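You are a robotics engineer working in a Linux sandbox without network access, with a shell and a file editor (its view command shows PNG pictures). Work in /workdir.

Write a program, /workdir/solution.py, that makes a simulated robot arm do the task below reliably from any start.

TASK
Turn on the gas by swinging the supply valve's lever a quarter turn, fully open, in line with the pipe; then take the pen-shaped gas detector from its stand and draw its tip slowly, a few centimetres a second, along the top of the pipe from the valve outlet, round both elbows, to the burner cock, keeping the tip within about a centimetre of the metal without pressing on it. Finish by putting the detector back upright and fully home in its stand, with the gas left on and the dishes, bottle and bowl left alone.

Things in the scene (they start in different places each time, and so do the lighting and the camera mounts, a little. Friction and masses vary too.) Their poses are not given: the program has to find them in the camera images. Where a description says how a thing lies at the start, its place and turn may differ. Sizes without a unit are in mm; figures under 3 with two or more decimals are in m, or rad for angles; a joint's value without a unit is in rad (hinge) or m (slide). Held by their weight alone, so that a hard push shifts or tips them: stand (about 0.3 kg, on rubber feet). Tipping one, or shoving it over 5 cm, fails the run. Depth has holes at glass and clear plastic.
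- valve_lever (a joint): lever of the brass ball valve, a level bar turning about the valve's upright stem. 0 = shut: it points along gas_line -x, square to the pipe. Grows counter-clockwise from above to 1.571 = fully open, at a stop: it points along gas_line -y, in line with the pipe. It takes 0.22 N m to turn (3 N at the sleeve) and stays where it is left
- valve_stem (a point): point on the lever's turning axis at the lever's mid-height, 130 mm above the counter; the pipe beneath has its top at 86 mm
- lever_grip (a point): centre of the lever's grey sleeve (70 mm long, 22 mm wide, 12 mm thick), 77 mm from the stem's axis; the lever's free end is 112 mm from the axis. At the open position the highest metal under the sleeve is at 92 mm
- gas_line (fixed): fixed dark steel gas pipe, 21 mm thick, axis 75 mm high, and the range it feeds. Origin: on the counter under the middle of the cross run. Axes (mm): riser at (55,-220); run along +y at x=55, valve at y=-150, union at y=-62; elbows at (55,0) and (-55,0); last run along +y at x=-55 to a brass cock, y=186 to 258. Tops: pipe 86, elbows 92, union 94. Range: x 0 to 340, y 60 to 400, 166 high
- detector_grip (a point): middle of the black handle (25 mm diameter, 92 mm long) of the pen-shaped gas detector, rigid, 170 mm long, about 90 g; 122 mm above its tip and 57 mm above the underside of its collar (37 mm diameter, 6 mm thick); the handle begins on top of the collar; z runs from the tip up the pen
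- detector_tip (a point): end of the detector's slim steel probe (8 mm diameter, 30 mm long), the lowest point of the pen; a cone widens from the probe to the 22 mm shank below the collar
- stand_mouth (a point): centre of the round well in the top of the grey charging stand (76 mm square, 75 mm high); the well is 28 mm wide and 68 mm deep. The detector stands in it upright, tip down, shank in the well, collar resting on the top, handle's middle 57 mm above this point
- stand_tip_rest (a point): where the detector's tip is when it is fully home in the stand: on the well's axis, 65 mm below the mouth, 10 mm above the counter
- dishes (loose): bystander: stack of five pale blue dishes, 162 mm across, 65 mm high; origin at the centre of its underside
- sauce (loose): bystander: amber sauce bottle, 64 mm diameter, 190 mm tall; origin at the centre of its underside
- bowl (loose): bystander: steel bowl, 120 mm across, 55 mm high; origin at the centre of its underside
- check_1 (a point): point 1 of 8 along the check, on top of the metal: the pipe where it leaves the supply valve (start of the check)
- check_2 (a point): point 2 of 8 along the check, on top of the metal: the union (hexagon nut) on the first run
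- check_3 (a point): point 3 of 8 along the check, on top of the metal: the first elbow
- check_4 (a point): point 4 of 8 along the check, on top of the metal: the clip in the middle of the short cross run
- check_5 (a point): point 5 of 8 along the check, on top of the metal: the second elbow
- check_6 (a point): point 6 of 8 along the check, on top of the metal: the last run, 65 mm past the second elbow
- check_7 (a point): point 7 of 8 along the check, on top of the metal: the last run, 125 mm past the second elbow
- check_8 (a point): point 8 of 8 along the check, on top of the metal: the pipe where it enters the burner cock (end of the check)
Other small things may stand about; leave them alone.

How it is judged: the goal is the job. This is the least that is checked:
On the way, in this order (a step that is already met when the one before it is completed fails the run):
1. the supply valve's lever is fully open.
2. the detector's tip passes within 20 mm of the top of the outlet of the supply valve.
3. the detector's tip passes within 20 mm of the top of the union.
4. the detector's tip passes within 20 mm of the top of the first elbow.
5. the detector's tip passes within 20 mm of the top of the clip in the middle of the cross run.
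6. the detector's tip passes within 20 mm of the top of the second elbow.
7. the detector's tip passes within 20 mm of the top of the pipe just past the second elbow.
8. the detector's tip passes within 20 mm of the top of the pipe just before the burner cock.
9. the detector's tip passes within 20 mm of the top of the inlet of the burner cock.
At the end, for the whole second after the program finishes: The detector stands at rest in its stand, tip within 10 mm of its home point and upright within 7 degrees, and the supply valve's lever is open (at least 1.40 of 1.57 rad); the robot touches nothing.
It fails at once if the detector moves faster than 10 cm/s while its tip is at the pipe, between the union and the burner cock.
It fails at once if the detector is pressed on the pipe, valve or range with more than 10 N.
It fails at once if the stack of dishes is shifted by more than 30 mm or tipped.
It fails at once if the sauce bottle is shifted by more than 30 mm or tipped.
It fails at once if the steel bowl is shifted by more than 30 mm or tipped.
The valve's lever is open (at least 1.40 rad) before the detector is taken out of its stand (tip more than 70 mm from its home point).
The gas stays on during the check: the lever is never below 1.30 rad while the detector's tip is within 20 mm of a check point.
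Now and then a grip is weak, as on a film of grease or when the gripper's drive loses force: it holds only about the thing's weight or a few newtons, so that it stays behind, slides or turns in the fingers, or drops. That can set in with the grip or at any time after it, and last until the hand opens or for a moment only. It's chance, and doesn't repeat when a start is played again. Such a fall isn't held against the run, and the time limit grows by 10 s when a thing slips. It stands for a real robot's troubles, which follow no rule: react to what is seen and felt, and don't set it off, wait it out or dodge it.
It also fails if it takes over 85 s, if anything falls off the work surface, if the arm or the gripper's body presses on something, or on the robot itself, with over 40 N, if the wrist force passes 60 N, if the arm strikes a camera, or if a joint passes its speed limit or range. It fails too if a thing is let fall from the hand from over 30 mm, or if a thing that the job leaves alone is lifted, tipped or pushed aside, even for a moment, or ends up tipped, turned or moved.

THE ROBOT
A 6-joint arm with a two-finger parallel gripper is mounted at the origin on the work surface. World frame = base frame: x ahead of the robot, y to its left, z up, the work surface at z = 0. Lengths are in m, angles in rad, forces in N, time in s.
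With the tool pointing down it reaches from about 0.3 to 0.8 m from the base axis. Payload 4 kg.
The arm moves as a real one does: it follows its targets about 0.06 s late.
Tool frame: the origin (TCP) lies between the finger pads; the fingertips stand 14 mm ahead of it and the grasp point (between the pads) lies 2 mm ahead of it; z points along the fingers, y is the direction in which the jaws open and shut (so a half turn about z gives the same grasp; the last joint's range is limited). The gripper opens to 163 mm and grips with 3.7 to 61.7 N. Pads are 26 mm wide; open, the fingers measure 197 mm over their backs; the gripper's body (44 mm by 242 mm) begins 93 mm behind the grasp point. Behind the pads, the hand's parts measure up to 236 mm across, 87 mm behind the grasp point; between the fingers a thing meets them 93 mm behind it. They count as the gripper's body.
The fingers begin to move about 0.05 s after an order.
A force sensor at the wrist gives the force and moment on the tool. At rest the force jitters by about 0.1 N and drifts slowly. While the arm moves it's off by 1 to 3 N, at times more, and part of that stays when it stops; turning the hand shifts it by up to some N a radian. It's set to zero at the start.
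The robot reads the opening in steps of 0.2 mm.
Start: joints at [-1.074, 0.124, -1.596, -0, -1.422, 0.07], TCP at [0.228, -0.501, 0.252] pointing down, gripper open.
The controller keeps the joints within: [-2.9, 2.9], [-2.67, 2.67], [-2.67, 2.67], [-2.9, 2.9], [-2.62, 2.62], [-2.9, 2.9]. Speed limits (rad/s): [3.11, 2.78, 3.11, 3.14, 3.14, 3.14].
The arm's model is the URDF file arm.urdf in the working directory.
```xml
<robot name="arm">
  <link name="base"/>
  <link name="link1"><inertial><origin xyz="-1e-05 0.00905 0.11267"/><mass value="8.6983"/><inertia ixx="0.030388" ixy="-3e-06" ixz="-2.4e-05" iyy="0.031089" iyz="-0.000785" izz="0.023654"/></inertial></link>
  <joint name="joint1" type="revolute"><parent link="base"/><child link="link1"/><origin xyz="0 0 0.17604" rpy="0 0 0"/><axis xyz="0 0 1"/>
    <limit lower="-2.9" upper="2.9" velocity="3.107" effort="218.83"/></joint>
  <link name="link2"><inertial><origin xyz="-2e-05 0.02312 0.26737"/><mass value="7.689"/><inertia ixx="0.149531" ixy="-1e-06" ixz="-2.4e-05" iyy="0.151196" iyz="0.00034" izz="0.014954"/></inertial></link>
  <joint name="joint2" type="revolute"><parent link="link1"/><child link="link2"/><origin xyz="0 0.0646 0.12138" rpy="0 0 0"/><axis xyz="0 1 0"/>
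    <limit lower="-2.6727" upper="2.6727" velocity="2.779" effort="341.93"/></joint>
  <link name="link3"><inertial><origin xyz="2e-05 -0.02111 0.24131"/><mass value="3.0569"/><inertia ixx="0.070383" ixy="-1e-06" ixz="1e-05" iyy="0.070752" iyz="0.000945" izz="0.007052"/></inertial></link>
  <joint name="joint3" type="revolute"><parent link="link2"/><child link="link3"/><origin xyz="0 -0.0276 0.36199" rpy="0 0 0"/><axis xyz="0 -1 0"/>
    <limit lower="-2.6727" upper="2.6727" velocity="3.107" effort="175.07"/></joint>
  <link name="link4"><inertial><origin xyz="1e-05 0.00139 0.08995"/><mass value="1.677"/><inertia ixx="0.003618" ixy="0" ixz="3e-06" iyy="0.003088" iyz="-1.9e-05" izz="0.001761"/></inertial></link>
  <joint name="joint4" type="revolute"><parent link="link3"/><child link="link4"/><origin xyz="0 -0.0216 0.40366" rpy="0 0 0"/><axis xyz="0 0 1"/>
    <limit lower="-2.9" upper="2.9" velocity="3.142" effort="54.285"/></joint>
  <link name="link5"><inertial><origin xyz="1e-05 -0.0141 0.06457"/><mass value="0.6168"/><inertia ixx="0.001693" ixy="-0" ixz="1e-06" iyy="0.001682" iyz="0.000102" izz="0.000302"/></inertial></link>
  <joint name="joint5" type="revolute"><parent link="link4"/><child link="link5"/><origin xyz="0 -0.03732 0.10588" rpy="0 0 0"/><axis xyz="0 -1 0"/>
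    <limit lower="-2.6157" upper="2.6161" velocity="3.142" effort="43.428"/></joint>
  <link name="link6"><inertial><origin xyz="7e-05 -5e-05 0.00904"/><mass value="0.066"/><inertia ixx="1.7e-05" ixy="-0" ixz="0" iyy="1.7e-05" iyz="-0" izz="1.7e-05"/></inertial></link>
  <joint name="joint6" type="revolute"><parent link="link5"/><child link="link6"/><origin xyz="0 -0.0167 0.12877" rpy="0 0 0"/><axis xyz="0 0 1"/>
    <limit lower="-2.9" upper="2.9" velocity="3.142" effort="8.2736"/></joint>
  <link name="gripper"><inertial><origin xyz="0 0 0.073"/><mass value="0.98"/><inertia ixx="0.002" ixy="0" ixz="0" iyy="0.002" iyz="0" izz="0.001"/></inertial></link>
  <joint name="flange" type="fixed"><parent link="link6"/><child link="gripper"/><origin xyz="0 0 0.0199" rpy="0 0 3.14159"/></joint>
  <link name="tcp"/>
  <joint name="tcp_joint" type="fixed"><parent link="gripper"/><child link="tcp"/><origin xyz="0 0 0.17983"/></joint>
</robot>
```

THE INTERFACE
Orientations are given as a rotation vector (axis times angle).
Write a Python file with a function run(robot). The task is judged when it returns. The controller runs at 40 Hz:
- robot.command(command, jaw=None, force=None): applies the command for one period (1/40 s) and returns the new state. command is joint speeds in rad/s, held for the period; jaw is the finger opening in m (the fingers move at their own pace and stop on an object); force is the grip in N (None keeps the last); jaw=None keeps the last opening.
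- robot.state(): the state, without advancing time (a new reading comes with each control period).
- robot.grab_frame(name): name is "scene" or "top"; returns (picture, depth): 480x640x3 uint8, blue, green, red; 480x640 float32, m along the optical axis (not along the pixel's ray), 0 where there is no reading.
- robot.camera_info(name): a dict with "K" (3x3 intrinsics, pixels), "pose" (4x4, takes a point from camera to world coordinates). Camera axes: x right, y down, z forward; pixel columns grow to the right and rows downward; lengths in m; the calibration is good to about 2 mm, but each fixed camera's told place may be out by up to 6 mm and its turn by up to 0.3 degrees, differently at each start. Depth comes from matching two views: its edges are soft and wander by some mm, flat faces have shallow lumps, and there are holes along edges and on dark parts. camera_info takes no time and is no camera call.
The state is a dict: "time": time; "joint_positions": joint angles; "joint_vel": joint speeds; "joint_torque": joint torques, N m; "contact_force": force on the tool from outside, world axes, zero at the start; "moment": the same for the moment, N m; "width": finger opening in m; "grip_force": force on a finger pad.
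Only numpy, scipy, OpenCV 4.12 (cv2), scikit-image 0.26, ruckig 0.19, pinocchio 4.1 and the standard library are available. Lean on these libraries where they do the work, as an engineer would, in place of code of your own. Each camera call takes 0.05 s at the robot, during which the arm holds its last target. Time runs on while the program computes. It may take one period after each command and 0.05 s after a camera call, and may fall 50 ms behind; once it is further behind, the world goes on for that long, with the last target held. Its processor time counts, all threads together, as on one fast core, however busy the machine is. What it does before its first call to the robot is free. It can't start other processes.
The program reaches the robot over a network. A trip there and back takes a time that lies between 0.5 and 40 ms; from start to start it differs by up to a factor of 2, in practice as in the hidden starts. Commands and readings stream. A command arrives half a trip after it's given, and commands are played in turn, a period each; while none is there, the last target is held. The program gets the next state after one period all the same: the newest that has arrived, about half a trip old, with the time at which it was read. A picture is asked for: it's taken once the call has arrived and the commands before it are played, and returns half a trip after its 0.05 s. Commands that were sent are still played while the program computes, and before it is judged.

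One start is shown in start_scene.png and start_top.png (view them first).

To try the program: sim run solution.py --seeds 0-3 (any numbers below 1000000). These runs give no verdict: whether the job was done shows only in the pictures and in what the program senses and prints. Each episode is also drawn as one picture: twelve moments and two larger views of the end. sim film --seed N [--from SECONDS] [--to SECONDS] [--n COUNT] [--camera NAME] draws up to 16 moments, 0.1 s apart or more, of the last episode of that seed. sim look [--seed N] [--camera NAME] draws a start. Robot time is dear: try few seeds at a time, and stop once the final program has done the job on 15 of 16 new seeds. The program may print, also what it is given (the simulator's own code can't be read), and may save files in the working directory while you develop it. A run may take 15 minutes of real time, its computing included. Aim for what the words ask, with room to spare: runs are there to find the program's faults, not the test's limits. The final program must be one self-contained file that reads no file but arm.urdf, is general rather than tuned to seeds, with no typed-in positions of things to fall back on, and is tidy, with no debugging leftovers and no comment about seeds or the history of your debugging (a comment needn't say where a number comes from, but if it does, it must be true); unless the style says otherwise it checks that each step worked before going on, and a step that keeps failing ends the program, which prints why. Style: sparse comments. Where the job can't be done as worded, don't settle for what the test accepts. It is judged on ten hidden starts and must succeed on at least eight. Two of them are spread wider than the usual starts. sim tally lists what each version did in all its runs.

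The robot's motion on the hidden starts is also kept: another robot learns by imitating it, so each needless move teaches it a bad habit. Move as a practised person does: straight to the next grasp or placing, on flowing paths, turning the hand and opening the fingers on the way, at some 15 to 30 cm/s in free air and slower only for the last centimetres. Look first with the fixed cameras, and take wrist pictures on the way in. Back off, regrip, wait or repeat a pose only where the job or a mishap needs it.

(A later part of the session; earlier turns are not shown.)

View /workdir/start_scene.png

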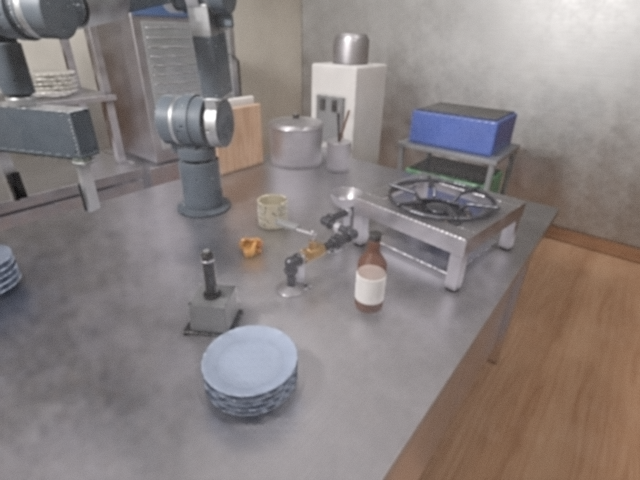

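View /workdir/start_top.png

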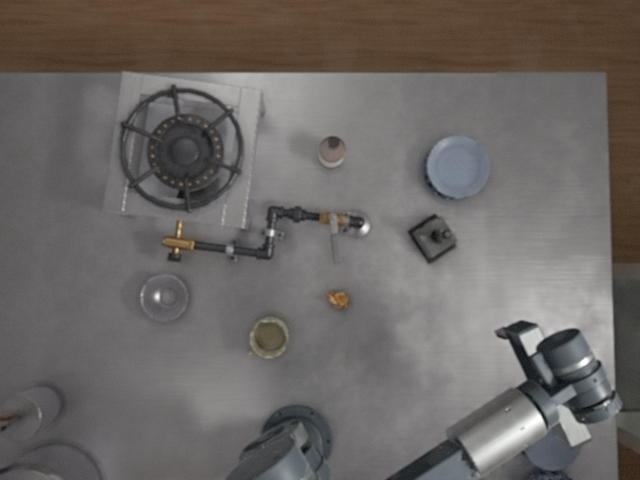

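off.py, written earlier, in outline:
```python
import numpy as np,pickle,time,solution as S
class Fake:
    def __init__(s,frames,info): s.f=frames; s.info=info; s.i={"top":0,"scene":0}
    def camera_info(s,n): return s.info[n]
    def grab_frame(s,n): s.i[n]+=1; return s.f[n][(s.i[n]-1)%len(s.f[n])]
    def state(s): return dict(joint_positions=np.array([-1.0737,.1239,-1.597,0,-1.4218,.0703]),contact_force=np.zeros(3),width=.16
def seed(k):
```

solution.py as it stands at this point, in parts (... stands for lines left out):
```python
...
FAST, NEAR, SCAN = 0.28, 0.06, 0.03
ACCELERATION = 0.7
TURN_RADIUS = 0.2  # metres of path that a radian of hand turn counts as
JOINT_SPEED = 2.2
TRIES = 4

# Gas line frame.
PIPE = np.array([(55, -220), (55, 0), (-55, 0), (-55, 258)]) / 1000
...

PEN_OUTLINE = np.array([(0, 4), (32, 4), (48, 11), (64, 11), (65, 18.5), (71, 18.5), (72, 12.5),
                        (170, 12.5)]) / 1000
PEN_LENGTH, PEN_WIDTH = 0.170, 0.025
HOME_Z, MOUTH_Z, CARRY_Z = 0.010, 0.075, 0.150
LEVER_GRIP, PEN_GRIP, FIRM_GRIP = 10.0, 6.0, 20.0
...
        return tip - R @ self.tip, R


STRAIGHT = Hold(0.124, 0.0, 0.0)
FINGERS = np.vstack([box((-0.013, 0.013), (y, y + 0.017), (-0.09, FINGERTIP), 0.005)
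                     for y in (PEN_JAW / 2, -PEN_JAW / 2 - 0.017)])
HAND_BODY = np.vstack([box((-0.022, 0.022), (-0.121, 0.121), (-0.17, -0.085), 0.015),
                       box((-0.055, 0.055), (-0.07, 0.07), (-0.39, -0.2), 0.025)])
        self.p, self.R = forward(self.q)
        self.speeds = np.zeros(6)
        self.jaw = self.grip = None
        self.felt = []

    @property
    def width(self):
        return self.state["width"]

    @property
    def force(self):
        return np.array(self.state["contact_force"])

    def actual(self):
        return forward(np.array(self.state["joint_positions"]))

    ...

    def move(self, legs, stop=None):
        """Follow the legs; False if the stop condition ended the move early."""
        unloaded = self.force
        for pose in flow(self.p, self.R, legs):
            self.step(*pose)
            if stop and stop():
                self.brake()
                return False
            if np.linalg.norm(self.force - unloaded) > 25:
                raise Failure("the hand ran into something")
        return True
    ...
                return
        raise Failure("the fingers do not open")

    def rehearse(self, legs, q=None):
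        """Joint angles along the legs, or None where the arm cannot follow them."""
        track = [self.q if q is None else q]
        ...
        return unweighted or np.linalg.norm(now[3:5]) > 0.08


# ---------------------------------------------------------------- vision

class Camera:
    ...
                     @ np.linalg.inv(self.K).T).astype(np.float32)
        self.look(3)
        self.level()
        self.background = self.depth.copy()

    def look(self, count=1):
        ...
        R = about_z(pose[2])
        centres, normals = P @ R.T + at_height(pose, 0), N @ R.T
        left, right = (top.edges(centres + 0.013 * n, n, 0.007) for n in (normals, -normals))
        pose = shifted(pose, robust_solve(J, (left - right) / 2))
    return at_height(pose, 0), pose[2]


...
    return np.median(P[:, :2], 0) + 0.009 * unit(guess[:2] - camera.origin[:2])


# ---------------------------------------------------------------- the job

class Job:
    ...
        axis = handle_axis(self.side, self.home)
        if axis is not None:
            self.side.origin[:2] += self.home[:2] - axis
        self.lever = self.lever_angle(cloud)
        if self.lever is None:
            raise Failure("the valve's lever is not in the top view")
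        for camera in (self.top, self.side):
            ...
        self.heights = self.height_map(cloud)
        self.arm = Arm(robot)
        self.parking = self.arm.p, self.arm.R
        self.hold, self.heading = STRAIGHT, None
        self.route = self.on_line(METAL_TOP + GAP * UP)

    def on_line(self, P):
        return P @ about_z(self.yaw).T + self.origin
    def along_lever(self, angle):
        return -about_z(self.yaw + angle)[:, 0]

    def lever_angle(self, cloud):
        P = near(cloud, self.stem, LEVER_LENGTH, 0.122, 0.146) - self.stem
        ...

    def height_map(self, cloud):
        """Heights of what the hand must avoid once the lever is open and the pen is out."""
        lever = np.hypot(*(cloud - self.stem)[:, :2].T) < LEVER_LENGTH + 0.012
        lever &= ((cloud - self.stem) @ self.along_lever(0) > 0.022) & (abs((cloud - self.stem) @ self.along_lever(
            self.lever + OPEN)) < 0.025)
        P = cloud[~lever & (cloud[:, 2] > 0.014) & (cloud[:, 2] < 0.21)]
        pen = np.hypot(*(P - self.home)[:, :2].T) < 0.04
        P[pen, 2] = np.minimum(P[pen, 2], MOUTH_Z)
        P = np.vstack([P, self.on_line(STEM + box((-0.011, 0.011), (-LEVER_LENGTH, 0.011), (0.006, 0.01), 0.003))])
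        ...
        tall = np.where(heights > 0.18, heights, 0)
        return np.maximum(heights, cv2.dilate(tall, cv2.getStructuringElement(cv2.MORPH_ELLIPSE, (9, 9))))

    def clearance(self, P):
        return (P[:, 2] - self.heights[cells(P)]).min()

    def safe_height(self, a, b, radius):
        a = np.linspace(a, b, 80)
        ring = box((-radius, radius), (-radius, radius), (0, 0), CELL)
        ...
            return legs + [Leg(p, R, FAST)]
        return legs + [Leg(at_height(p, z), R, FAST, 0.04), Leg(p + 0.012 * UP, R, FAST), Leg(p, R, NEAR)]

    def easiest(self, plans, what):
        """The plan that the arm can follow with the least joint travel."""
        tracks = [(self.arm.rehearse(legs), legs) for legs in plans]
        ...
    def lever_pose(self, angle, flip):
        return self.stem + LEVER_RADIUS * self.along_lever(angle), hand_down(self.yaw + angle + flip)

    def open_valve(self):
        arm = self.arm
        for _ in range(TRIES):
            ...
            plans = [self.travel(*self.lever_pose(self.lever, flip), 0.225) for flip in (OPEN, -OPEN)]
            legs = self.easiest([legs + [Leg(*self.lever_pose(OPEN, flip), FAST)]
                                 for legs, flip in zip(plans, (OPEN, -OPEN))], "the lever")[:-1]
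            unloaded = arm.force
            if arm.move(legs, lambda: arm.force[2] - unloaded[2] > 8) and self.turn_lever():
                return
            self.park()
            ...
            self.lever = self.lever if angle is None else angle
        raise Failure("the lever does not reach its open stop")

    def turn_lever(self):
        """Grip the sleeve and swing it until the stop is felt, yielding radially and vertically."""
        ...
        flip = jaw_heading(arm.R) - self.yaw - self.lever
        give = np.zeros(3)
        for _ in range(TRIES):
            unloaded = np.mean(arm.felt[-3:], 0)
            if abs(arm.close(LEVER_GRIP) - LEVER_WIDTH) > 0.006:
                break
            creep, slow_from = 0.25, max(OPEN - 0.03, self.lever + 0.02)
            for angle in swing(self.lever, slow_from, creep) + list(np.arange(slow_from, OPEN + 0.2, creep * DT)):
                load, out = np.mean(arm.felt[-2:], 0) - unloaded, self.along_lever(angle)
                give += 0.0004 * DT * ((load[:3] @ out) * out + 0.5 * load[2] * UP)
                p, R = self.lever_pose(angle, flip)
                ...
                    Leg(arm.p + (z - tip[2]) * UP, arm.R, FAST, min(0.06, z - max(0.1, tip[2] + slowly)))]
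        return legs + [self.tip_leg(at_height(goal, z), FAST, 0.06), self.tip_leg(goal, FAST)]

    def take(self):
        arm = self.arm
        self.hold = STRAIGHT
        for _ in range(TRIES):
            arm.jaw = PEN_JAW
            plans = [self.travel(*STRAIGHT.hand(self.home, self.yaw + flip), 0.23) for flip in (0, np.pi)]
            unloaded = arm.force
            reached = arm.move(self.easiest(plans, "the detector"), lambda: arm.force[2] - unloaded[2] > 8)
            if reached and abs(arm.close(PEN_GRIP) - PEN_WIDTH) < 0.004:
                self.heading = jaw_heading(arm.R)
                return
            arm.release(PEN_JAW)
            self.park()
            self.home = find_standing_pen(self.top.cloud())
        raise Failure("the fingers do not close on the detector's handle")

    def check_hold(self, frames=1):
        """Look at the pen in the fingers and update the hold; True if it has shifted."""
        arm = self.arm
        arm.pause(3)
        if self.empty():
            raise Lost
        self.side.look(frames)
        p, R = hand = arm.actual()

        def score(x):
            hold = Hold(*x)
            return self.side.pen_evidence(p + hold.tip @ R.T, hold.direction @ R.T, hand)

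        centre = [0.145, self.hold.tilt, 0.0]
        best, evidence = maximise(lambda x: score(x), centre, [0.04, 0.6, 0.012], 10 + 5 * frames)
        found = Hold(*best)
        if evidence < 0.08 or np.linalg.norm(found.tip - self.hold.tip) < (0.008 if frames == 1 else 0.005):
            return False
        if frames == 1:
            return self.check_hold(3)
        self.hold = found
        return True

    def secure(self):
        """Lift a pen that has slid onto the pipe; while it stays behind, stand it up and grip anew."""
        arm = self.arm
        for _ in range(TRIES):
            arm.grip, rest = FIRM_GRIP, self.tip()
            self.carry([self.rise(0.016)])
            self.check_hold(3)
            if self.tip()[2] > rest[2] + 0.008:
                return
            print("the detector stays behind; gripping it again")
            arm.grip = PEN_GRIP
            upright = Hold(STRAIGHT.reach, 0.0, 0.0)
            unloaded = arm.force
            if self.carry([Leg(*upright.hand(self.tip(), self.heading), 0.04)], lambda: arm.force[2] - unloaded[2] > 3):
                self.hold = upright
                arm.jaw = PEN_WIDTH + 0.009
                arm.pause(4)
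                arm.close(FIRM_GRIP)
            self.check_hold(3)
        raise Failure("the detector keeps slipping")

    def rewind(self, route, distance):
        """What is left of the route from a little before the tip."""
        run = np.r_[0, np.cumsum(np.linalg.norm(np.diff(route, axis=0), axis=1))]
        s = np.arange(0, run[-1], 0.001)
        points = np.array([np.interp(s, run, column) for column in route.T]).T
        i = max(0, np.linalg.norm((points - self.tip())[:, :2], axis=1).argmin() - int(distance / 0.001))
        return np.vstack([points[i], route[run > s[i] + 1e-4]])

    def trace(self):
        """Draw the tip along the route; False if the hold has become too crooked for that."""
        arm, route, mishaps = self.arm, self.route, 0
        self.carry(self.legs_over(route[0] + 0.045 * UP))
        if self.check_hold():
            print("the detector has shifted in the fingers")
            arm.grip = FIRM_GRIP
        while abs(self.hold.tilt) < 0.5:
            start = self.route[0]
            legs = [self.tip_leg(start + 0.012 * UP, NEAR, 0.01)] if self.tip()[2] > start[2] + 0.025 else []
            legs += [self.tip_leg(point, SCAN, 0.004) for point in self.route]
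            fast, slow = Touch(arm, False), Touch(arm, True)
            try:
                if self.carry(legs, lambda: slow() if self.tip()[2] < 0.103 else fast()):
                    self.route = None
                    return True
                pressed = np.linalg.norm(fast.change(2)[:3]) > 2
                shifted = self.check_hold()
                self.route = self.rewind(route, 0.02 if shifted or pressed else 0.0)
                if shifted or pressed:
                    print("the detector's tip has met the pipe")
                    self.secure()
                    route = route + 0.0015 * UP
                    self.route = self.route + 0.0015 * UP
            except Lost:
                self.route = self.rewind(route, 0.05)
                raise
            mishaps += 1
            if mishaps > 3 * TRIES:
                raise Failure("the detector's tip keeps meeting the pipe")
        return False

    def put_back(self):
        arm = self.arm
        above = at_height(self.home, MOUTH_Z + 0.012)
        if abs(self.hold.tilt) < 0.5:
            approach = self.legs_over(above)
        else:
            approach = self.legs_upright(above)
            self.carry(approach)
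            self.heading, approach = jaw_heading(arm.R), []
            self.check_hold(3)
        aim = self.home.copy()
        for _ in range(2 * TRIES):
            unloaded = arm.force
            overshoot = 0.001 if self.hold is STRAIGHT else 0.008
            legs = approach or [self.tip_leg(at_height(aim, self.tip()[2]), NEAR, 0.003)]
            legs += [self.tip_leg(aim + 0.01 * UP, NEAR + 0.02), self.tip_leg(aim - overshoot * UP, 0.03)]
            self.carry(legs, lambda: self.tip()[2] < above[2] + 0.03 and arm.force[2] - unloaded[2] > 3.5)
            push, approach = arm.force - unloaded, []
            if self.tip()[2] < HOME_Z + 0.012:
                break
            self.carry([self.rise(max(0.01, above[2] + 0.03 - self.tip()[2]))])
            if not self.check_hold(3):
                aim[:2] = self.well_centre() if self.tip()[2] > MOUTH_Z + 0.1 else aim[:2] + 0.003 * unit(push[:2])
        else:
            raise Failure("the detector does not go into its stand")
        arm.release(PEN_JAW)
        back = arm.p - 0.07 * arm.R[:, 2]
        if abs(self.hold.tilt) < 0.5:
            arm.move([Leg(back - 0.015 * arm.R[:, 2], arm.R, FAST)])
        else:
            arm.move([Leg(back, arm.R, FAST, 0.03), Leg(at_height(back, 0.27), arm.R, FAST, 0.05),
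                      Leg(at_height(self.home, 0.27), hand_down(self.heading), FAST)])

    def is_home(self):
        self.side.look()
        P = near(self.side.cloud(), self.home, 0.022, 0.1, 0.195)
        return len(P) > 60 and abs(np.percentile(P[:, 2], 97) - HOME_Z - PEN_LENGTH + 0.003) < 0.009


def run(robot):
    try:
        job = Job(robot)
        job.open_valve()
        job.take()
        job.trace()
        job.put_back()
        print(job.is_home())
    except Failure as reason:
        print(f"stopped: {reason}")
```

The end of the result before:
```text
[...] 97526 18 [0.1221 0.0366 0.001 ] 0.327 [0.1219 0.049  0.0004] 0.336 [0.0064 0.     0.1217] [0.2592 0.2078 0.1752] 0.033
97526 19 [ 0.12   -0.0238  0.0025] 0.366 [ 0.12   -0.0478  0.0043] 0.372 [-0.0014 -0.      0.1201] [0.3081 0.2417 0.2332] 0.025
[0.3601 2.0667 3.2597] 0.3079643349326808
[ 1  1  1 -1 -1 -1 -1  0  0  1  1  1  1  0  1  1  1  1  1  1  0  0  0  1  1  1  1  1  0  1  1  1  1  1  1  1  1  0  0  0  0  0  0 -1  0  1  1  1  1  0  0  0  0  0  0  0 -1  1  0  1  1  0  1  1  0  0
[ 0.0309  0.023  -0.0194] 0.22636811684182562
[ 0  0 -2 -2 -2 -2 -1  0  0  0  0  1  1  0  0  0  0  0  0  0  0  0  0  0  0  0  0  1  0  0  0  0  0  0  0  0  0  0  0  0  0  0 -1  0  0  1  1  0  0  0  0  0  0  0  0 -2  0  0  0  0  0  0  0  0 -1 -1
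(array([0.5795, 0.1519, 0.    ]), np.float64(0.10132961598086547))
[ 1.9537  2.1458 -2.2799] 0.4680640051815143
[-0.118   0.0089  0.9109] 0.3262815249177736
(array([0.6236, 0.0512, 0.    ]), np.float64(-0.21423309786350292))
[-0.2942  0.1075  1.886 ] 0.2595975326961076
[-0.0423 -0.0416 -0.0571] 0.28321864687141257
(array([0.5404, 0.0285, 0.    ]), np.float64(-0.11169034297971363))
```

```bash
cd /workdir; cat > o4.py <<'E'
from off import *
import cv2
T=[]
for h in (63151,97526):
    d,f=recd(h); j=S.Job(f); c=j.side
    z=d["frames"][9][2][1]
    cm=lambda z:np.where(z[...,None]>0,cv2.applyColorMap(((z-.6)/1.4*255).clip(0,255).astype("u1"),cv2.COLORMAP_TURBO),0)[120:330,200:440]
    T.append(np.hstack([cm(c.background),cm(z),cm(d["frames"][15][2][1])]))
cv2.imwrite("pics/a.png",cv2.resize(np.vstack(T),None,fx=2.5,fy=2.5,interpolation=0))
E
python o4.py
```

View /workdir/pics/a.png

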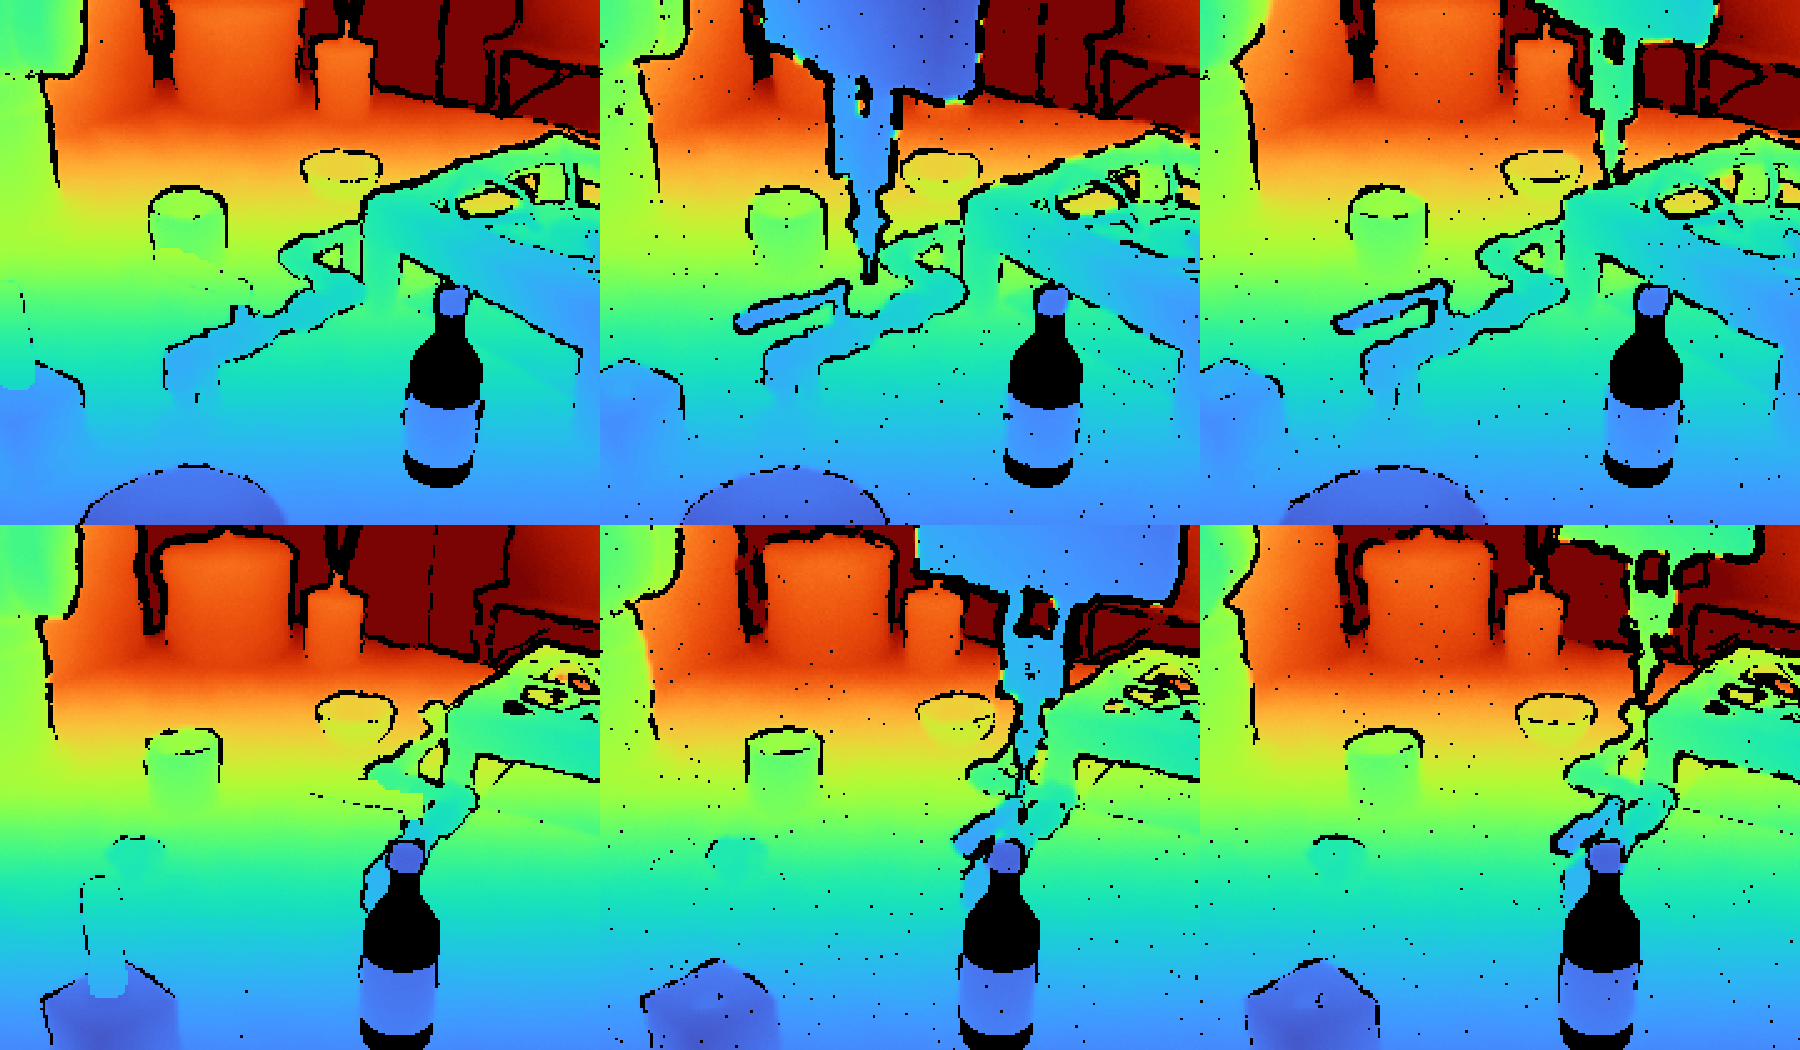

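```bash
cd /workdir; python - <<'E'
s=open("solution.py").read()
def rep(a,b):
    global s
    assert s.count(a)==1,(s.count(a),a); s=s.replace(a,b)
def cut(a,b,new):
    global s
    i=s.index(a); j=s.index(b,i) if b else len(s); s=s[:i]+new+s[j:]
rep("self.background = self.depth.copy()","self.background = np.where(self.depth > 0, self.depth, np.float32(9))")
rep('''    @property
    def force(self):
        return np.array(self.state["contact_force"])
''','''    def load(self, periods=3):
        """Mean force and moment at the wrist over the last periods."""
        return np.mean(self.felt[-periods:], 0)[:6]

    def pushed_up(self, limit):
        unloaded = self.load(6)
        return lambda: self.load(2)[2] - unloaded[2] > limit
''')
rep("        self.felt = []\n","        self.felt = [np.zeros(8)]\n")
rep('''        unloaded = self.force
        for pose''','''        unloaded = self.load()
        for pose''')
rep("np.linalg.norm(self.force - unloaded) > 25","np.linalg.norm((self.load(2) - unloaded)[:3]) > 35")
cut("    def rehearse","# ---------------------------------------------------------------- vision",'''    def rehearse(self, legs):
        """Joint angles along the legs, or None where the arm cannot follow them comfortably."""
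        track = [self.q]
        poses = flow(self.p, self.R, legs)
        for p, R in poses[::4] + poses[-1:]:
            q = inverse(track[-1], p, R)
            if (np.linalg.norm(forward(q)[0] - p) > 0.001 or abs(q - track[-1]).max() > 0.4
                    or (q < JOINT_LOW).any() or (q > JOINT_HIGH).any()):
                return None
            track.append(q)
        return np.array(track)


class Touch:
    """Tells from the wrist and the fingers when the carried pen meets something or slips."""

    def __init__(self, arm):
        self.arm, self.past, self.fingers = arm, arm.felt[-3:], None
        self.resume()

    def resume(self):
        self.past = self.past[:max(3, len(self.past) - 20)]
        self.fingers, self.fresh = self.arm.felt[-1][6:], 0

    def change(self, periods):
        end = max(3, len(self.past) - 20)
        return self.arm.load(periods) - np.mean(self.past[max(0, end - 100):end], 0)[:6]

    def pressed(self, moment):
        change = self.change(2)
        return np.linalg.norm(change[:3]) > 2.8 or np.linalg.norm(change[3:5]) > moment

    def alarmed(self, slow):
        self.past.append(self.arm.felt[-1])
        self.fresh = self.fresh + 1 if slow else 0
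        grip, width = self.arm.felt[-1][6:] - self.fingers
        if grip < -2 or abs(width) > 0.001 or self.pressed(0.08 if self.fresh > 8 else 0.2):
            return True
        lighter = self.change(10)[2] > 0.7 or self.change(24)[2] > 0.55
        return lighter and self.fresh > 12 and len(self.past) > 45


''')
rep("JOINT_SPEED = 2.2\n","""JOINT_SPEED = 2.2
JOINT_LOW, JOINT_HIGH = np.array([[-2.5, -1.6, -2.45, -2.6, -2.05, -2.8], [2.5, 1.6, -0.15, 2.6, -0.2, 2.8]])
""")
rep("PEN_LENGTH, PEN_WIDTH = 0.170, 0.025","PEN_LENGTH, PEN_WIDTH, PEN_WEIGHT = 0.170, 0.025, 0.88")
rep("STRAIGHT = Hold(0.124, 0.0, 0.0)\n","STRAIGHT = Hold(0.124, 0.0, 0.0)\nCROOKED = 0.45\n")
rep('''(left - right) / 2))
''','''(left - right) / 2).clip(-LIMIT, LIMIT))
''') if 0 else None
rep("# ---------------------------------------------------------------- the job",'''def stand_top(camera, guess):
    cloud, centre = camera.cloud(), guess
    for radius in (0.08, 0.06, 0.06):
        P = near(cloud, centre, radius, MOUTH_Z - 0.005, MOUTH_Z + 0.005)
        if len(P) < 100:
            return None
        centre = P.mean(0)
    return centre


def fit_pen(cameras, points):
    """Evidence, tip and direction of the pen that best explains a cluster of points."""
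    centre = points.mean(0) - 0.006 * UP
    axes = np.linalg.svd(points - points.mean(0), full_matrices=False)[2]

    def pose(x, sign):
        direction = unit(sign * axes[0] + x[3:].T @ axes[1:])
        return centre + x[:3].T @ axes + 0.1 * direction, direction

    fits = []
    for sign in (1, -1):
        x, evidence = maximise(lambda x: np.mean([c.pen_evidence(*pose(x, sign)) for c in cameras], 0),
                               np.zeros(5), [0.045, 0.015, 0.015, 0.25, 0.25], 30)
        fits.append((evidence, *pose(x, sign)))
    return max(fits, key=lambda fit: fit[0])


def grasps(tip, direction):
    """Holds and hand poses on the handle of a fallen pen, those easiest to stand it up with first."""
    downward = unit(direction * direction[2] - UP + [1e-6, 0, 0])
    options = product(np.radians([0, 25, 45, 60, 75, 90]), np.radians([0, -15, 15, -30, 30, -45, 45]),
                      (0.124, 0.105, 0.14, 0.155), (0.0, 0.004, 0.008))
    for tilt, roll, reach, shallow in sorted(options, key=lambda o: o[0] + 1.5 * abs(o[1]) + 15 * abs(o[2] - 0.124)):
        normal = pin.exp3(roll * direction) @ downward
        z = np.cos(tilt) * direction + np.sin(tilt) * normal
        x = np.sin(tilt) * direction - np.cos(tilt) * normal
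        if z[2] < -0.62:
            p = tip - reach * direction - shallow * normal
            yield [(Hold(reach, s * tilt, -s * shallow), p, np.c_[s * x, np.cross(z, s * x), z]) for s in (1, -1)]


# ---------------------------------------------------------------- the job''')
rep('''        self.lever = self.lever_angle(cloud)
''','''        self.stand = stand_top(self.side, self.home)
        self.lever = self.lever_angle(cloud)
''')
cut("        lever = np.hypot(*(cloud","        pen = np.hypot",'''        sleeve = (cloud - self.stem) @ about_z(self.yaw + self.lever)
        lever = (abs(sleeve[:, 0] + 0.075) < 0.053) & (abs(sleeve[:, 1]) < 0.025)
        P = cloud[~lever & (cloud[:, 2] > 0.014) & (cloud[:, 2] < 0.21)]
''')
cut("    def clearance","    def safe_height",'''    def clearance(self, p, R, *parts):
        P = p + np.vstack(parts) @ R.T
        return (P[:, 2] - self.heights[cells(P)]).min()

''')
cut("    def easiest","    def park",'''    def easiest(self, plans, what=None):
        """The plan that the arm can follow with the least joint travel and the hand clear."""
        usable = []
        for legs in plans:
            track = self.arm.rehearse(legs)
            if track is not None and all(self.clearance(*forward(q), HAND_BODY) > 0.008 for q in track[2::2]):
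                usable.append((abs(np.diff(track, axis=0)).sum(), legs))
        if what and not usable:
            raise Failure(f"the arm cannot reach {what}")
        return min(usable, key=lambda pair: pair[0], default=(0, None))[1]

''')
rep('''            unloaded = arm.force
            if arm.move(legs, lambda: arm.force[2] - unloaded[2] > 8) and''','''            if arm.move(legs, arm.pushed_up(8)) and''')
rep("unloaded = np.mean(arm.felt[-3:], 0)","unloaded = arm.load()")
rep("np.mean(arm.felt[-2:], 0) - unloaded","arm.load(2) - unloaded")
cut("    def take(self)",None,'''    def take(self):
        arm = self.arm
        for _ in range(TRIES):
            arm.jaw = PEN_JAW
            plans = [self.travel(*STRAIGHT.hand(self.home, self.yaw + flip), 0.23) for flip in (0, np.pi)]
            reached = arm.move(self.easiest(plans, "the detector"), arm.pushed_up(8))
            if reached and abs(arm.close(PEN_GRIP) - PEN_WIDTH) < 0.004:
                self.hold = STRAIGHT._replace(reach=arm.actual()[0][2] - HOME_Z)
                self.heading, self.hold_exact = jaw_heading(arm.R), True
                return
            arm.release(PEN_JAW)
            self.park()
            self.home = find_standing_pen(self.top.cloud())
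        raise Failure("the fingers do not close on the detector's handle")

    def see_hold(self, frames):
        """The hold as the scene camera sees it, or the known one where the pen is hidden."""
        self.arm.pause(3)
        if self.empty():
            raise Lost
        self.side.look(frames)
        p, R = hand = self.arm.actual()

        def score(x):
            hold = Hold(*x)
            return self.side.pen_evidence(p + hold.tip @ R.T, hold.direction @ R.T, hand)

        best, evidence = maximise(score, [0.135, self.hold.tilt, self.hold.offset], [0.045, 0.5, 0.01], 10 + 8 * frames)
        return Hold(*best) if evidence > 0.12 else self.hold

    def update_hold(self, slide, sway, frames=3):
        """Take over what is seen of a slide or a sway beyond these sizes; True if there is one."""
        seen, old = self.see_hold(frames), self.hold
        change = seen.tip - old.tip
        slid, swayed = change @ old.direction, np.linalg.norm(np.cross(change, old.direction))
        if abs(slid) <= slide and swayed <= sway:
            return False
        if frames == 1:
            return self.update_hold(slide, sway)
        self.hold, self.hold_exact = seen if swayed > sway else old._replace(reach=old.reach + slid), False
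        return True

    def secure(self, touch):
        """Lift a pen that has slid onto the pipe; while it stays behind, stand it up and grip anew."""
        arm, lift = self.arm, 0.02
        for _ in range(TRIES):
            arm.grip, reach = FIRM_GRIP, self.hold.reach
            self.carry([self.rise(lift)])
            self.update_hold(0, 0.009)
            arm.pause(4)
            if (self.hold.reach - reach) / lift + touch.change(4)[2] / PEN_WEIGHT < 0.8:
                return
            print("the detector stays behind; gripping it anew")
            arm.grip = PEN_GRIP
            if self.carry([Leg(*STRAIGHT.hand(self.tip(), self.heading), 0.04)], arm.pushed_up(3)):
                self.hold, arm.jaw = STRAIGHT, PEN_WIDTH + 0.009
                arm.pause(4)
                arm.close(FIRM_GRIP)
            self.update_hold(0, 0.009)
        raise Failure("the detector keeps slipping")

    def route_from(self, distance):
        run = np.r_[0, np.cumsum(np.linalg.norm(np.diff(self.route, axis=0), axis=1))]
        return np.vstack([[np.interp(distance, run, column) for column in self.route.T], self.route[run > distance + 1e-4]])

    def distance_along(self, point):
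        return min(np.arange(0, 0.45, 0.002), key=lambda s: np.linalg.norm((self.route_from(s)[0] - point)[:2]))

    def trace(self):
        """Draw the tip along what is left of the route, unless the hold gets too crooked."""
        arm = self.arm
        self.carry(self.legs_over(self.route_from(self.traced)[0] + 0.045 * UP))
        if self.update_hold(0.006, 0.013, frames=1):
            print("the detector has shifted in the fingers")
            arm.grip = FIRM_GRIP
            arm.pause(4)
        touch = Touch(arm)
        for _ in range(3 * TRIES):
            if abs(self.hold.tilt) > CROOKED:
                return
            route = self.route_from(self.traced) + (0 if self.hold_exact else 0.002) * UP
            legs = [self.tip_leg(point, SCAN, 0.004) for point in route]
            if self.tip()[2] > route[0, 2] + 0.012:
                legs.insert(0, self.tip_leg(route[0] + 0.008 * UP, NEAR, 0.008))
            try:
                if self.carry(legs, lambda: touch.alarmed(slow=self.tip()[2] < 0.104)):
                    self.traced = None
                    return
            except Lost:
                self.traced = max(self.traced, self.distance_along(self.tip()) - 0.12)
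                raise
            reached, pressed = self.distance_along(self.tip()), touch.pressed(0.12)
            checked, self.traced = self.traced, max(self.traced, reached - 0.03)
            if self.update_hold(0.006, 0.013, frames=1) or pressed or touch.change(2)[2] > 0.55:
                print("the detector's tip has met the pipe")
                self.update_hold(0, 0.009)
                self.traced = max(checked, min(reached, self.distance_along(self.tip())) - 0.015)
                self.secure(touch)
            else:
                self.traced = reached
            touch.resume()
        raise Failure("the detector's tip keeps meeting the pipe")

    def withdrawal(self, p, R):
        """Legs that take the open hand off the standing pen and leave it pointing down."""
        if R[2, 2] < -np.cos(CROOKED):
            return [Leg(p - 0.09 * R[:, 2], R, FAST)]
        back = p - 0.06 * R[:, 2]
        return [Leg(back, R, FAST, 0.03), Leg(at_height(back, 0.26), R, FAST, 0.05),
                Leg(at_height(self.home, 0.26), hand_down(jaw_heading(R)), FAST)]

    def stand_up(self, goal):
        """Carry a pen that lies across the fingers to the goal, turning it upright on the way."""
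        arm, plans = self.arm, []
        for heading in np.radians(np.arange(0, 360, 15)):
            p, R = self.hold.hand(self.home, heading)
            if self.clearance(p, R, HAND_BODY) > 0.015 and np.hypot(*(p - 0.3 * R[:, 2])[:2]) > 0.3:
                z = self.safe_height(arm.p, p, 0.13) + self.hold.reach
                plans.append([Leg(at_height(arm.p, max(arm.p[2] + 0.01, z - 0.05)), arm.R, FAST, 0.08),
                              Leg(at_height(p, z), R, FAST, 0.05), Leg(*self.hold.hand(goal, heading), FAST),
                              Leg(p, R, FAST)] + self.withdrawal(p, R))
        self.carry(self.easiest(plans, "the stand with the detector upright")[:3])
        self.heading = jaw_heading(arm.R)
        self.update_hold(0, 0)

    def follow_stand(self):
        seen = stand_top(self.side, self.home)
        if seen is not None and self.stand is not None and np.linalg.norm(seen - self.stand) > 0.006:
            self.home, self.stand = self.home + at_height(seen - self.stand, 0), seen

    def put_back(self):
        arm, approach = self.arm, []
        above = at_height(self.home, MOUTH_Z + 0.04)
        if abs(self.hold.tilt) > CROOKED:
            self.stand_up(above)
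        elif self.hold_exact:
            approach = self.legs_over(at_height(self.home, MOUTH_Z + 0.015))
        else:
            self.carry(self.legs_over(above))
            self.update_hold(0, 0.004)
        for _ in range(TRIES):
            unloaded, pushed = arm.load(6), arm.pushed_up(3.5)
            speed, overshoot = (0.09, 0.001) if self.hold_exact else (NEAR, 0.008)
            legs = approach or [self.tip_leg(at_height(self.home, MOUTH_Z + 0.015), NEAR, 0.01)]
            legs += [self.tip_leg(self.home + 0.008 * UP, speed), self.tip_leg(self.home - overshoot * UP, SCAN)]
            self.carry(legs, lambda: self.tip()[2] < above[2] and pushed())
            push, approach, height = arm.load() - unloaded, [], self.tip()[2]
            seated_early = height < MOUTH_Z - 0.018 and np.linalg.norm(push[:2]) < 0.25 * push[2]
            if height < HOME_Z + 0.012 or seated_early:
                arm.release(PEN_JAW)
                arm.move(self.withdrawal(arm.p, arm.R))
                return
            print("the detector has caught on the stand")
            self.carry([self.rise(max(0.01, above[2] - height), 0.1)])
            self.update_hold(0, 0.004)
            self.follow_stand()
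            self.home[:2] += 0.003 * push[:2] / max(np.linalg.norm(push[:2]), 1.5)
        raise Failure("the detector does not go into its stand")

    def is_home(self):
        self.side.look(3)
        P = near(self.side.cloud(), self.home, 0.022, 0.1, 0.197)
        return len(P) > 60 and abs(np.percentile(P[:, 2], 97) - (HOME_Z + PEN_LENGTH - 0.003)) < 0.009

    def find_fallen(self):
        cameras = self.top, self.side
        P = np.vstack([c.cloud(c.depth < cv2.erode(c.background, np.ones((3, 3))) - 0.012) for c in cameras])
        lever = (np.hypot(*(P - self.stem)[:, :2].T) < LEVER_LENGTH + 0.015) & (P[:, 2] > 0.112)
        radius = np.hypot(P[:, 0], P[:, 1])
        P = P[~lever & (P[:, 2] > 0.012) & (P[:, 2] < 0.21) & (radius > 0.13) & (radius < 0.95)]
        density = np.zeros(MAP_SHAPE, np.float32)
        np.add.at(density, cells(P), 1)
        labels = ndimage.label(cv2.dilate(cv2.blur(density, (3, 3)), np.ones((3, 3))) > 2.5)[0][cells(P)]
        sizes = np.bincount(labels, minlength=2)[1:]
        fits = [fit_pen(cameras, P[labels == i + 1]) for i in np.argsort(-sizes)[:2] if sizes[i] > max(60, sizes.max() / 3)]
        evidence, tip, direction = max(fits, key=lambda fit: fit[0], default=(0, None, None))
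        return (tip, direction) if evidence > 0.15 else None

    def pick_up(self, tip, direction):
        arm = self.arm
        for pair in grasps(tip, direction):
            _, p, R = pair[0]
            if any(self.clearance(p - back * R[:, 2], R, FINGERS) < 0.002
                   or self.clearance(p - back * R[:, 2], R, HAND_BODY) < 0.012 for back in (0, 0.02, 0.04)):
                continue
            plans = [self.travel(p - 0.04 * R[:, 2], R, 0.26)[:-2] for _, p, R in pair]
            plans = [legs + [Leg(p - 0.04 * R[:, 2], R, FAST, 0.015), Leg(p, R, NEAR)] for legs, (_, p, R) in zip(plans, pair)]
            legs = self.easiest(plans)
            if legs:
                break
        else:
            raise Failure("the fallen detector lies where the hand cannot grip it")
        self.hold, self.hold_exact = pair[0 if legs is plans[0] else 1][0], False
        arm.move(legs, arm.pushed_up(8))
        if abs(arm.close(FIRM_GRIP) - PEN_WIDTH) > 0.006:
            arm.release(PEN_JAW)
            raise Lost
        self.heading = jaw_heading(arm.R)
        pen = np.linspace(tip, tip - PEN_LENGTH * direction, 30)
        if pen[:, 2].max() < 0.05:
            # Draw it out lengthwise from under whatever is above it.
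            for shift in np.arange(0, 0.16, 0.01):
                out = 0.012 * UP - shift * at_height(direction, 0)
                if self.clearance(out, np.eye(3), pen) > 0:
                    self.carry([Leg(arm.p + 0.012 * UP, arm.R, NEAR, 0.005), Leg(arm.p + out + 0.001 * UP, arm.R, 0.1)])
                    break

    def recover(self):
        """Get a pen that has left the hand back into its stand."""
        self.park()
        self.follow_stand()
        if not self.is_home():
            pen = self.find_fallen()
            if pen is None:
                raise Failure("the detector cannot be seen anywhere")
            self.pick_up(*pen)
            self.put_back()

    def check_for_leaks(self):
        arm, home = self.arm, True
        for _ in range(2 * TRIES):
            try:
                if not home:
                    self.recover()
                elif self.traced is None:
                    return
                else:
                    self.take()
                    self.trace()
                    self.put_back()
            except Lost:
                print("the detector is not in the hand")
                arm.jaw = PEN_JAW
                arm.move([self.rise(max(0.01, 0.23 - arm.p[2]), FAST)])
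            home = self.is_home()
        raise Failure("the detector keeps getting lost")

    def confirm_gas_on(self):
        self.top.look()
        angle = self.lever_angle(np.vstack([self.top.cloud(), self.side.cloud()]))
        if angle is not None and angle < OPEN - 0.15:
            raise Failure("the lever is no longer fully open")


def run(robot):
    try:
        job = Job(robot)
        job.open_valve()
        job.check_for_leaks()
        job.confirm_gas_on()
        print("done: gas on, pipe checked, detector home")
    except Failure as reason:
        print(f"stopped: {reason}")
''')
rep('''        self.hold, self.heading = STRAIGHT, None
        self.route = self.on_line(METAL_TOP + GAP * UP)
''','''        self.hold, self.hold_exact, self.heading = STRAIGHT, True, None
        self.route = self.on_line(METAL_TOP + GAP * UP)
        self.traced = 0.0  # metres of the route that are done; None once it all is
''')
open("solution.py","w").write(s)
E
OMP_NUM_THREADS=1 python off.py | tail -16
cat > t2.py <<'E'
import sys; sys.path.insert(0,".")
import numpy as np, rec, solution as S
np.set_printoptions(precision=3,suppress=True,linewidth=200)
def instrument(r):
    def wrap(cls,name,show=False):
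        f=getattr(cls,name); f=getattr(f,"orig",f)
        def g(self,*a,**k):
            r.mark(name); out=f(self,*a,**k)
            if show: print("  %.1f"%r.last["time"],name,out)
            return out
        g.orig=f; setattr(cls,name,g)
    for n in ("open_valve","take","trace","put_back","secure","park","pick_up","stand_up"): wrap(S.Job,n)
    for n in ("turn_lever","see_hold","is_home","find_fallen","lever_angle"): wrap(S.Job,n,True)
def run(robot):
    def fn(r): instrument(r); S.run(r)
    rec.record(robot,fn)
E
cat > mock.py <<'E'
from off import *
class M(Fake):
    def __init__(s,f): s.__dict__=f.__dict__; s.q=np.array([-1.0737,.1239,-1.597,0,-1.4218,.0703]); s.t=0; s.w=.16; s.P=[]; s.V=[]; s.n=0
    def state(s): return dict(time=s.t,joint_positions=s.q.copy(),contact_force=np.zeros(3),moment=np.zeros(3),grip_force=0,width=s.w)
    def command(s,c,jaw=None,force=None):
        s.q+=c/40; s.t+=.025; s.V.append(c); s.P.append(S.forward(s.q)[0])
        if jaw is not None: s.w=max(jaw,.0235)
        return s.state()
if __name__=="__main__":
  for k in range(12):
    m=M(seed(k)); j=S.Job(m); tl=j.turn_lever; j.turn_lever=lambda:tl() or True; j.see_hold=lambda f:j.hold; T=[]
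    for f in (j.open_valve,j.take,j.trace,j.put_back): f(); T.append(m.t)
    print(k,np.array(T),abs(np.array(m.V)).max(0),abs(np.diff(m.V,axis=0)).max()*40)
E
python mock.py
```

```text
63151 9 [ 0.1239  0.0462 -0.0009] 0.33 [0.1242 0.0233 0.001 ] 0.346 [0.0039 0.     0.1241] [0.2775 0.2485 0.2156] 0.028
63151 10 [ 0.1216  0.1029 -0.0047] 0.337 [ 0.1211  0.1078 -0.0052] 0.343 [0.0079 0.     0.121 ] [0.2951 0.2211 0.2158] 0.026
63151 12 [ 0.1243  0.0466 -0.0005] 0.356 [ 0.124   0.0374 -0.0006] 0.375 [0.0041 0.     0.1239] [0.291  0.2625 0.2274] 0.024
63151 13 [ 0.1245  0.1186 -0.0043] 0.341 [ 0.1239  0.0479 -0.0013] 0.361 [0.0046 0.     0.1238] [0.2759 0.2487 0.2218] 0.027
63151 15 [0.1195 0.0185 0.0046] 0.253 [0.1199 0.0265 0.004 ] 0.255 [0.0072 0.     0.1198] [0.1837 0.1436 0.1183] 0.029
63151 16 [ 0.1161  0.0872 -0.0001] 0.254 [0.1163 0.0648 0.0006] 0.256 [0.0081 0.     0.116 ] [0.1712 0.1396 0.1257] 0.023
63151 18 [ 0.118   0.0157 -0.0023] 0.321 [ 0.1181 -0.028  -0.0002] 0.328 [-0.0035 -0.      0.1181] [0.2914 0.2446 0.2112] 0.022
63151 19 [ 0.1197  0.0427 -0.0032] 0.349 [ 0.1185  0.0804 -0.0048] 0.359 [0.0047 0.     0.1185] [0.2877 0.2567 0.2253] 0.02
97526 9 [ 0.1229 -0.1396  0.009 ] 0.279 [ 0.1229 -0.1204  0.0084] 0.28 [-0.0064 -0.      0.123 ] [0.2519 0.1888 0.1841] 0.022
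97526 10 [ 0.1224  0.1059 -0.0041] 0.269 [ 0.1246  0.1249 -0.0049] 0.283 [0.0107 0.     0.1243] [0.2022 0.153  0.1484] 0.027
97526 12 [ 0.1184 -0.0361  0.0047] 0.299 [ 0.1187 -0.0505  0.0059] 0.302 [-0.0001 -0.      0.1188] [0.269  0.2224 0.1695] 0.02
97526 13 [ 0.1214 -0.1431  0.0103] 0.275 [ 0.1201 -0.09    0.0064] 0.276 [-0.0045 -0.      0.1202] [0.2466 0.2065 0.1697] 0.019
97526 15 [0.1166 0.0029 0.0042] 0.188 [0.1165 0.0016 0.0042] 0.19 [0.0043 0.     0.1165] [0.1026 0.0584 0.0488] 0.019
97526 16 [ 0.1225  0.1281 -0.0043] 0.179 [ 0.1197  0.1364 -0.0042] 0.194 [0.0122 0.     0.1192] [0.1076 0.08   0.0643] 0.019
97526 18 [0.1225 0.0108 0.0024] 0.329 [0.1214 0.038  0.0008] 0.338 [0.0054 0.     0.1213] [0.2662 0.2213 0.195 ] 0.02
97526 19 [ 0.1214  0.052  -0.0003] 0.365 [ 0.1217 -0.0193  0.0023] 0.389 [-0.0001 -0.      0.1217] [0.3221 0.2554 0.25  ] 0.019
0 [ 5.45   7.6   24.5   29.675] [0.6014 0.3485 0.3812 0.0002 0.5493 1.3816] 4.669148650705557
1 [ 6.15   8.8   26.225 31.875] [0.5409 0.4353 0.5393 0.0002 0.5129 1.3495] 4.547978284419685
2 [ 5.775  8.25  25.425 30.725] [0.5578 0.4998 0.6191 0.0002 0.5509 1.355 ] 4.553316486580683
3 [ 5.975  8.675 26.175 31.925] [0.5501 0.44   0.533  0.0002 0.5142 1.3666] 4.590476350317272
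4 [ 5.375  7.675 24.675 29.8  ] [0.5798 0.4572 0.5442 0.0001 0.5498 1.3503] 4.790830921146316
5 [ 5.875  8.65  26.175 31.85 ] [0.5156 0.3749 0.4567 0.0002 0.5181 1.3492] 4.528103124446812
6 [ 5.5    7.9   25.05  30.425] [0.5814 0.3739 0.3958 0.0001 0.5314 1.3419] 4.774028960467902
7 [ 5.55   7.975 25.225 30.95 ] [0.5882 0.5053 0.6031 0.0002 0.5142 1.3982] 4.779588263867751
8 [ 6.15   9.55  27.675 33.9  ] [0.5992 0.4887 0.5801 0.0002 0.5228 1.3474] 4.543796370668174
9 [ 5.8   8.55 26.   31.55] [0.6057 0.386  0.4188 0.0002 0.5383 1.3379] 4.769120993254106
10 [ 5.35   7.5   24.225 29.075] [0.6421 0.6095 0.6563 0.0001 0.5719 1.3675] 4.745162412733883
11 [ 5.775  8.35  25.75  31.4  ] [0.5208 0.3928 0.4935 0.0002 0.5125 1.359 ] 4.5539401999613505
```

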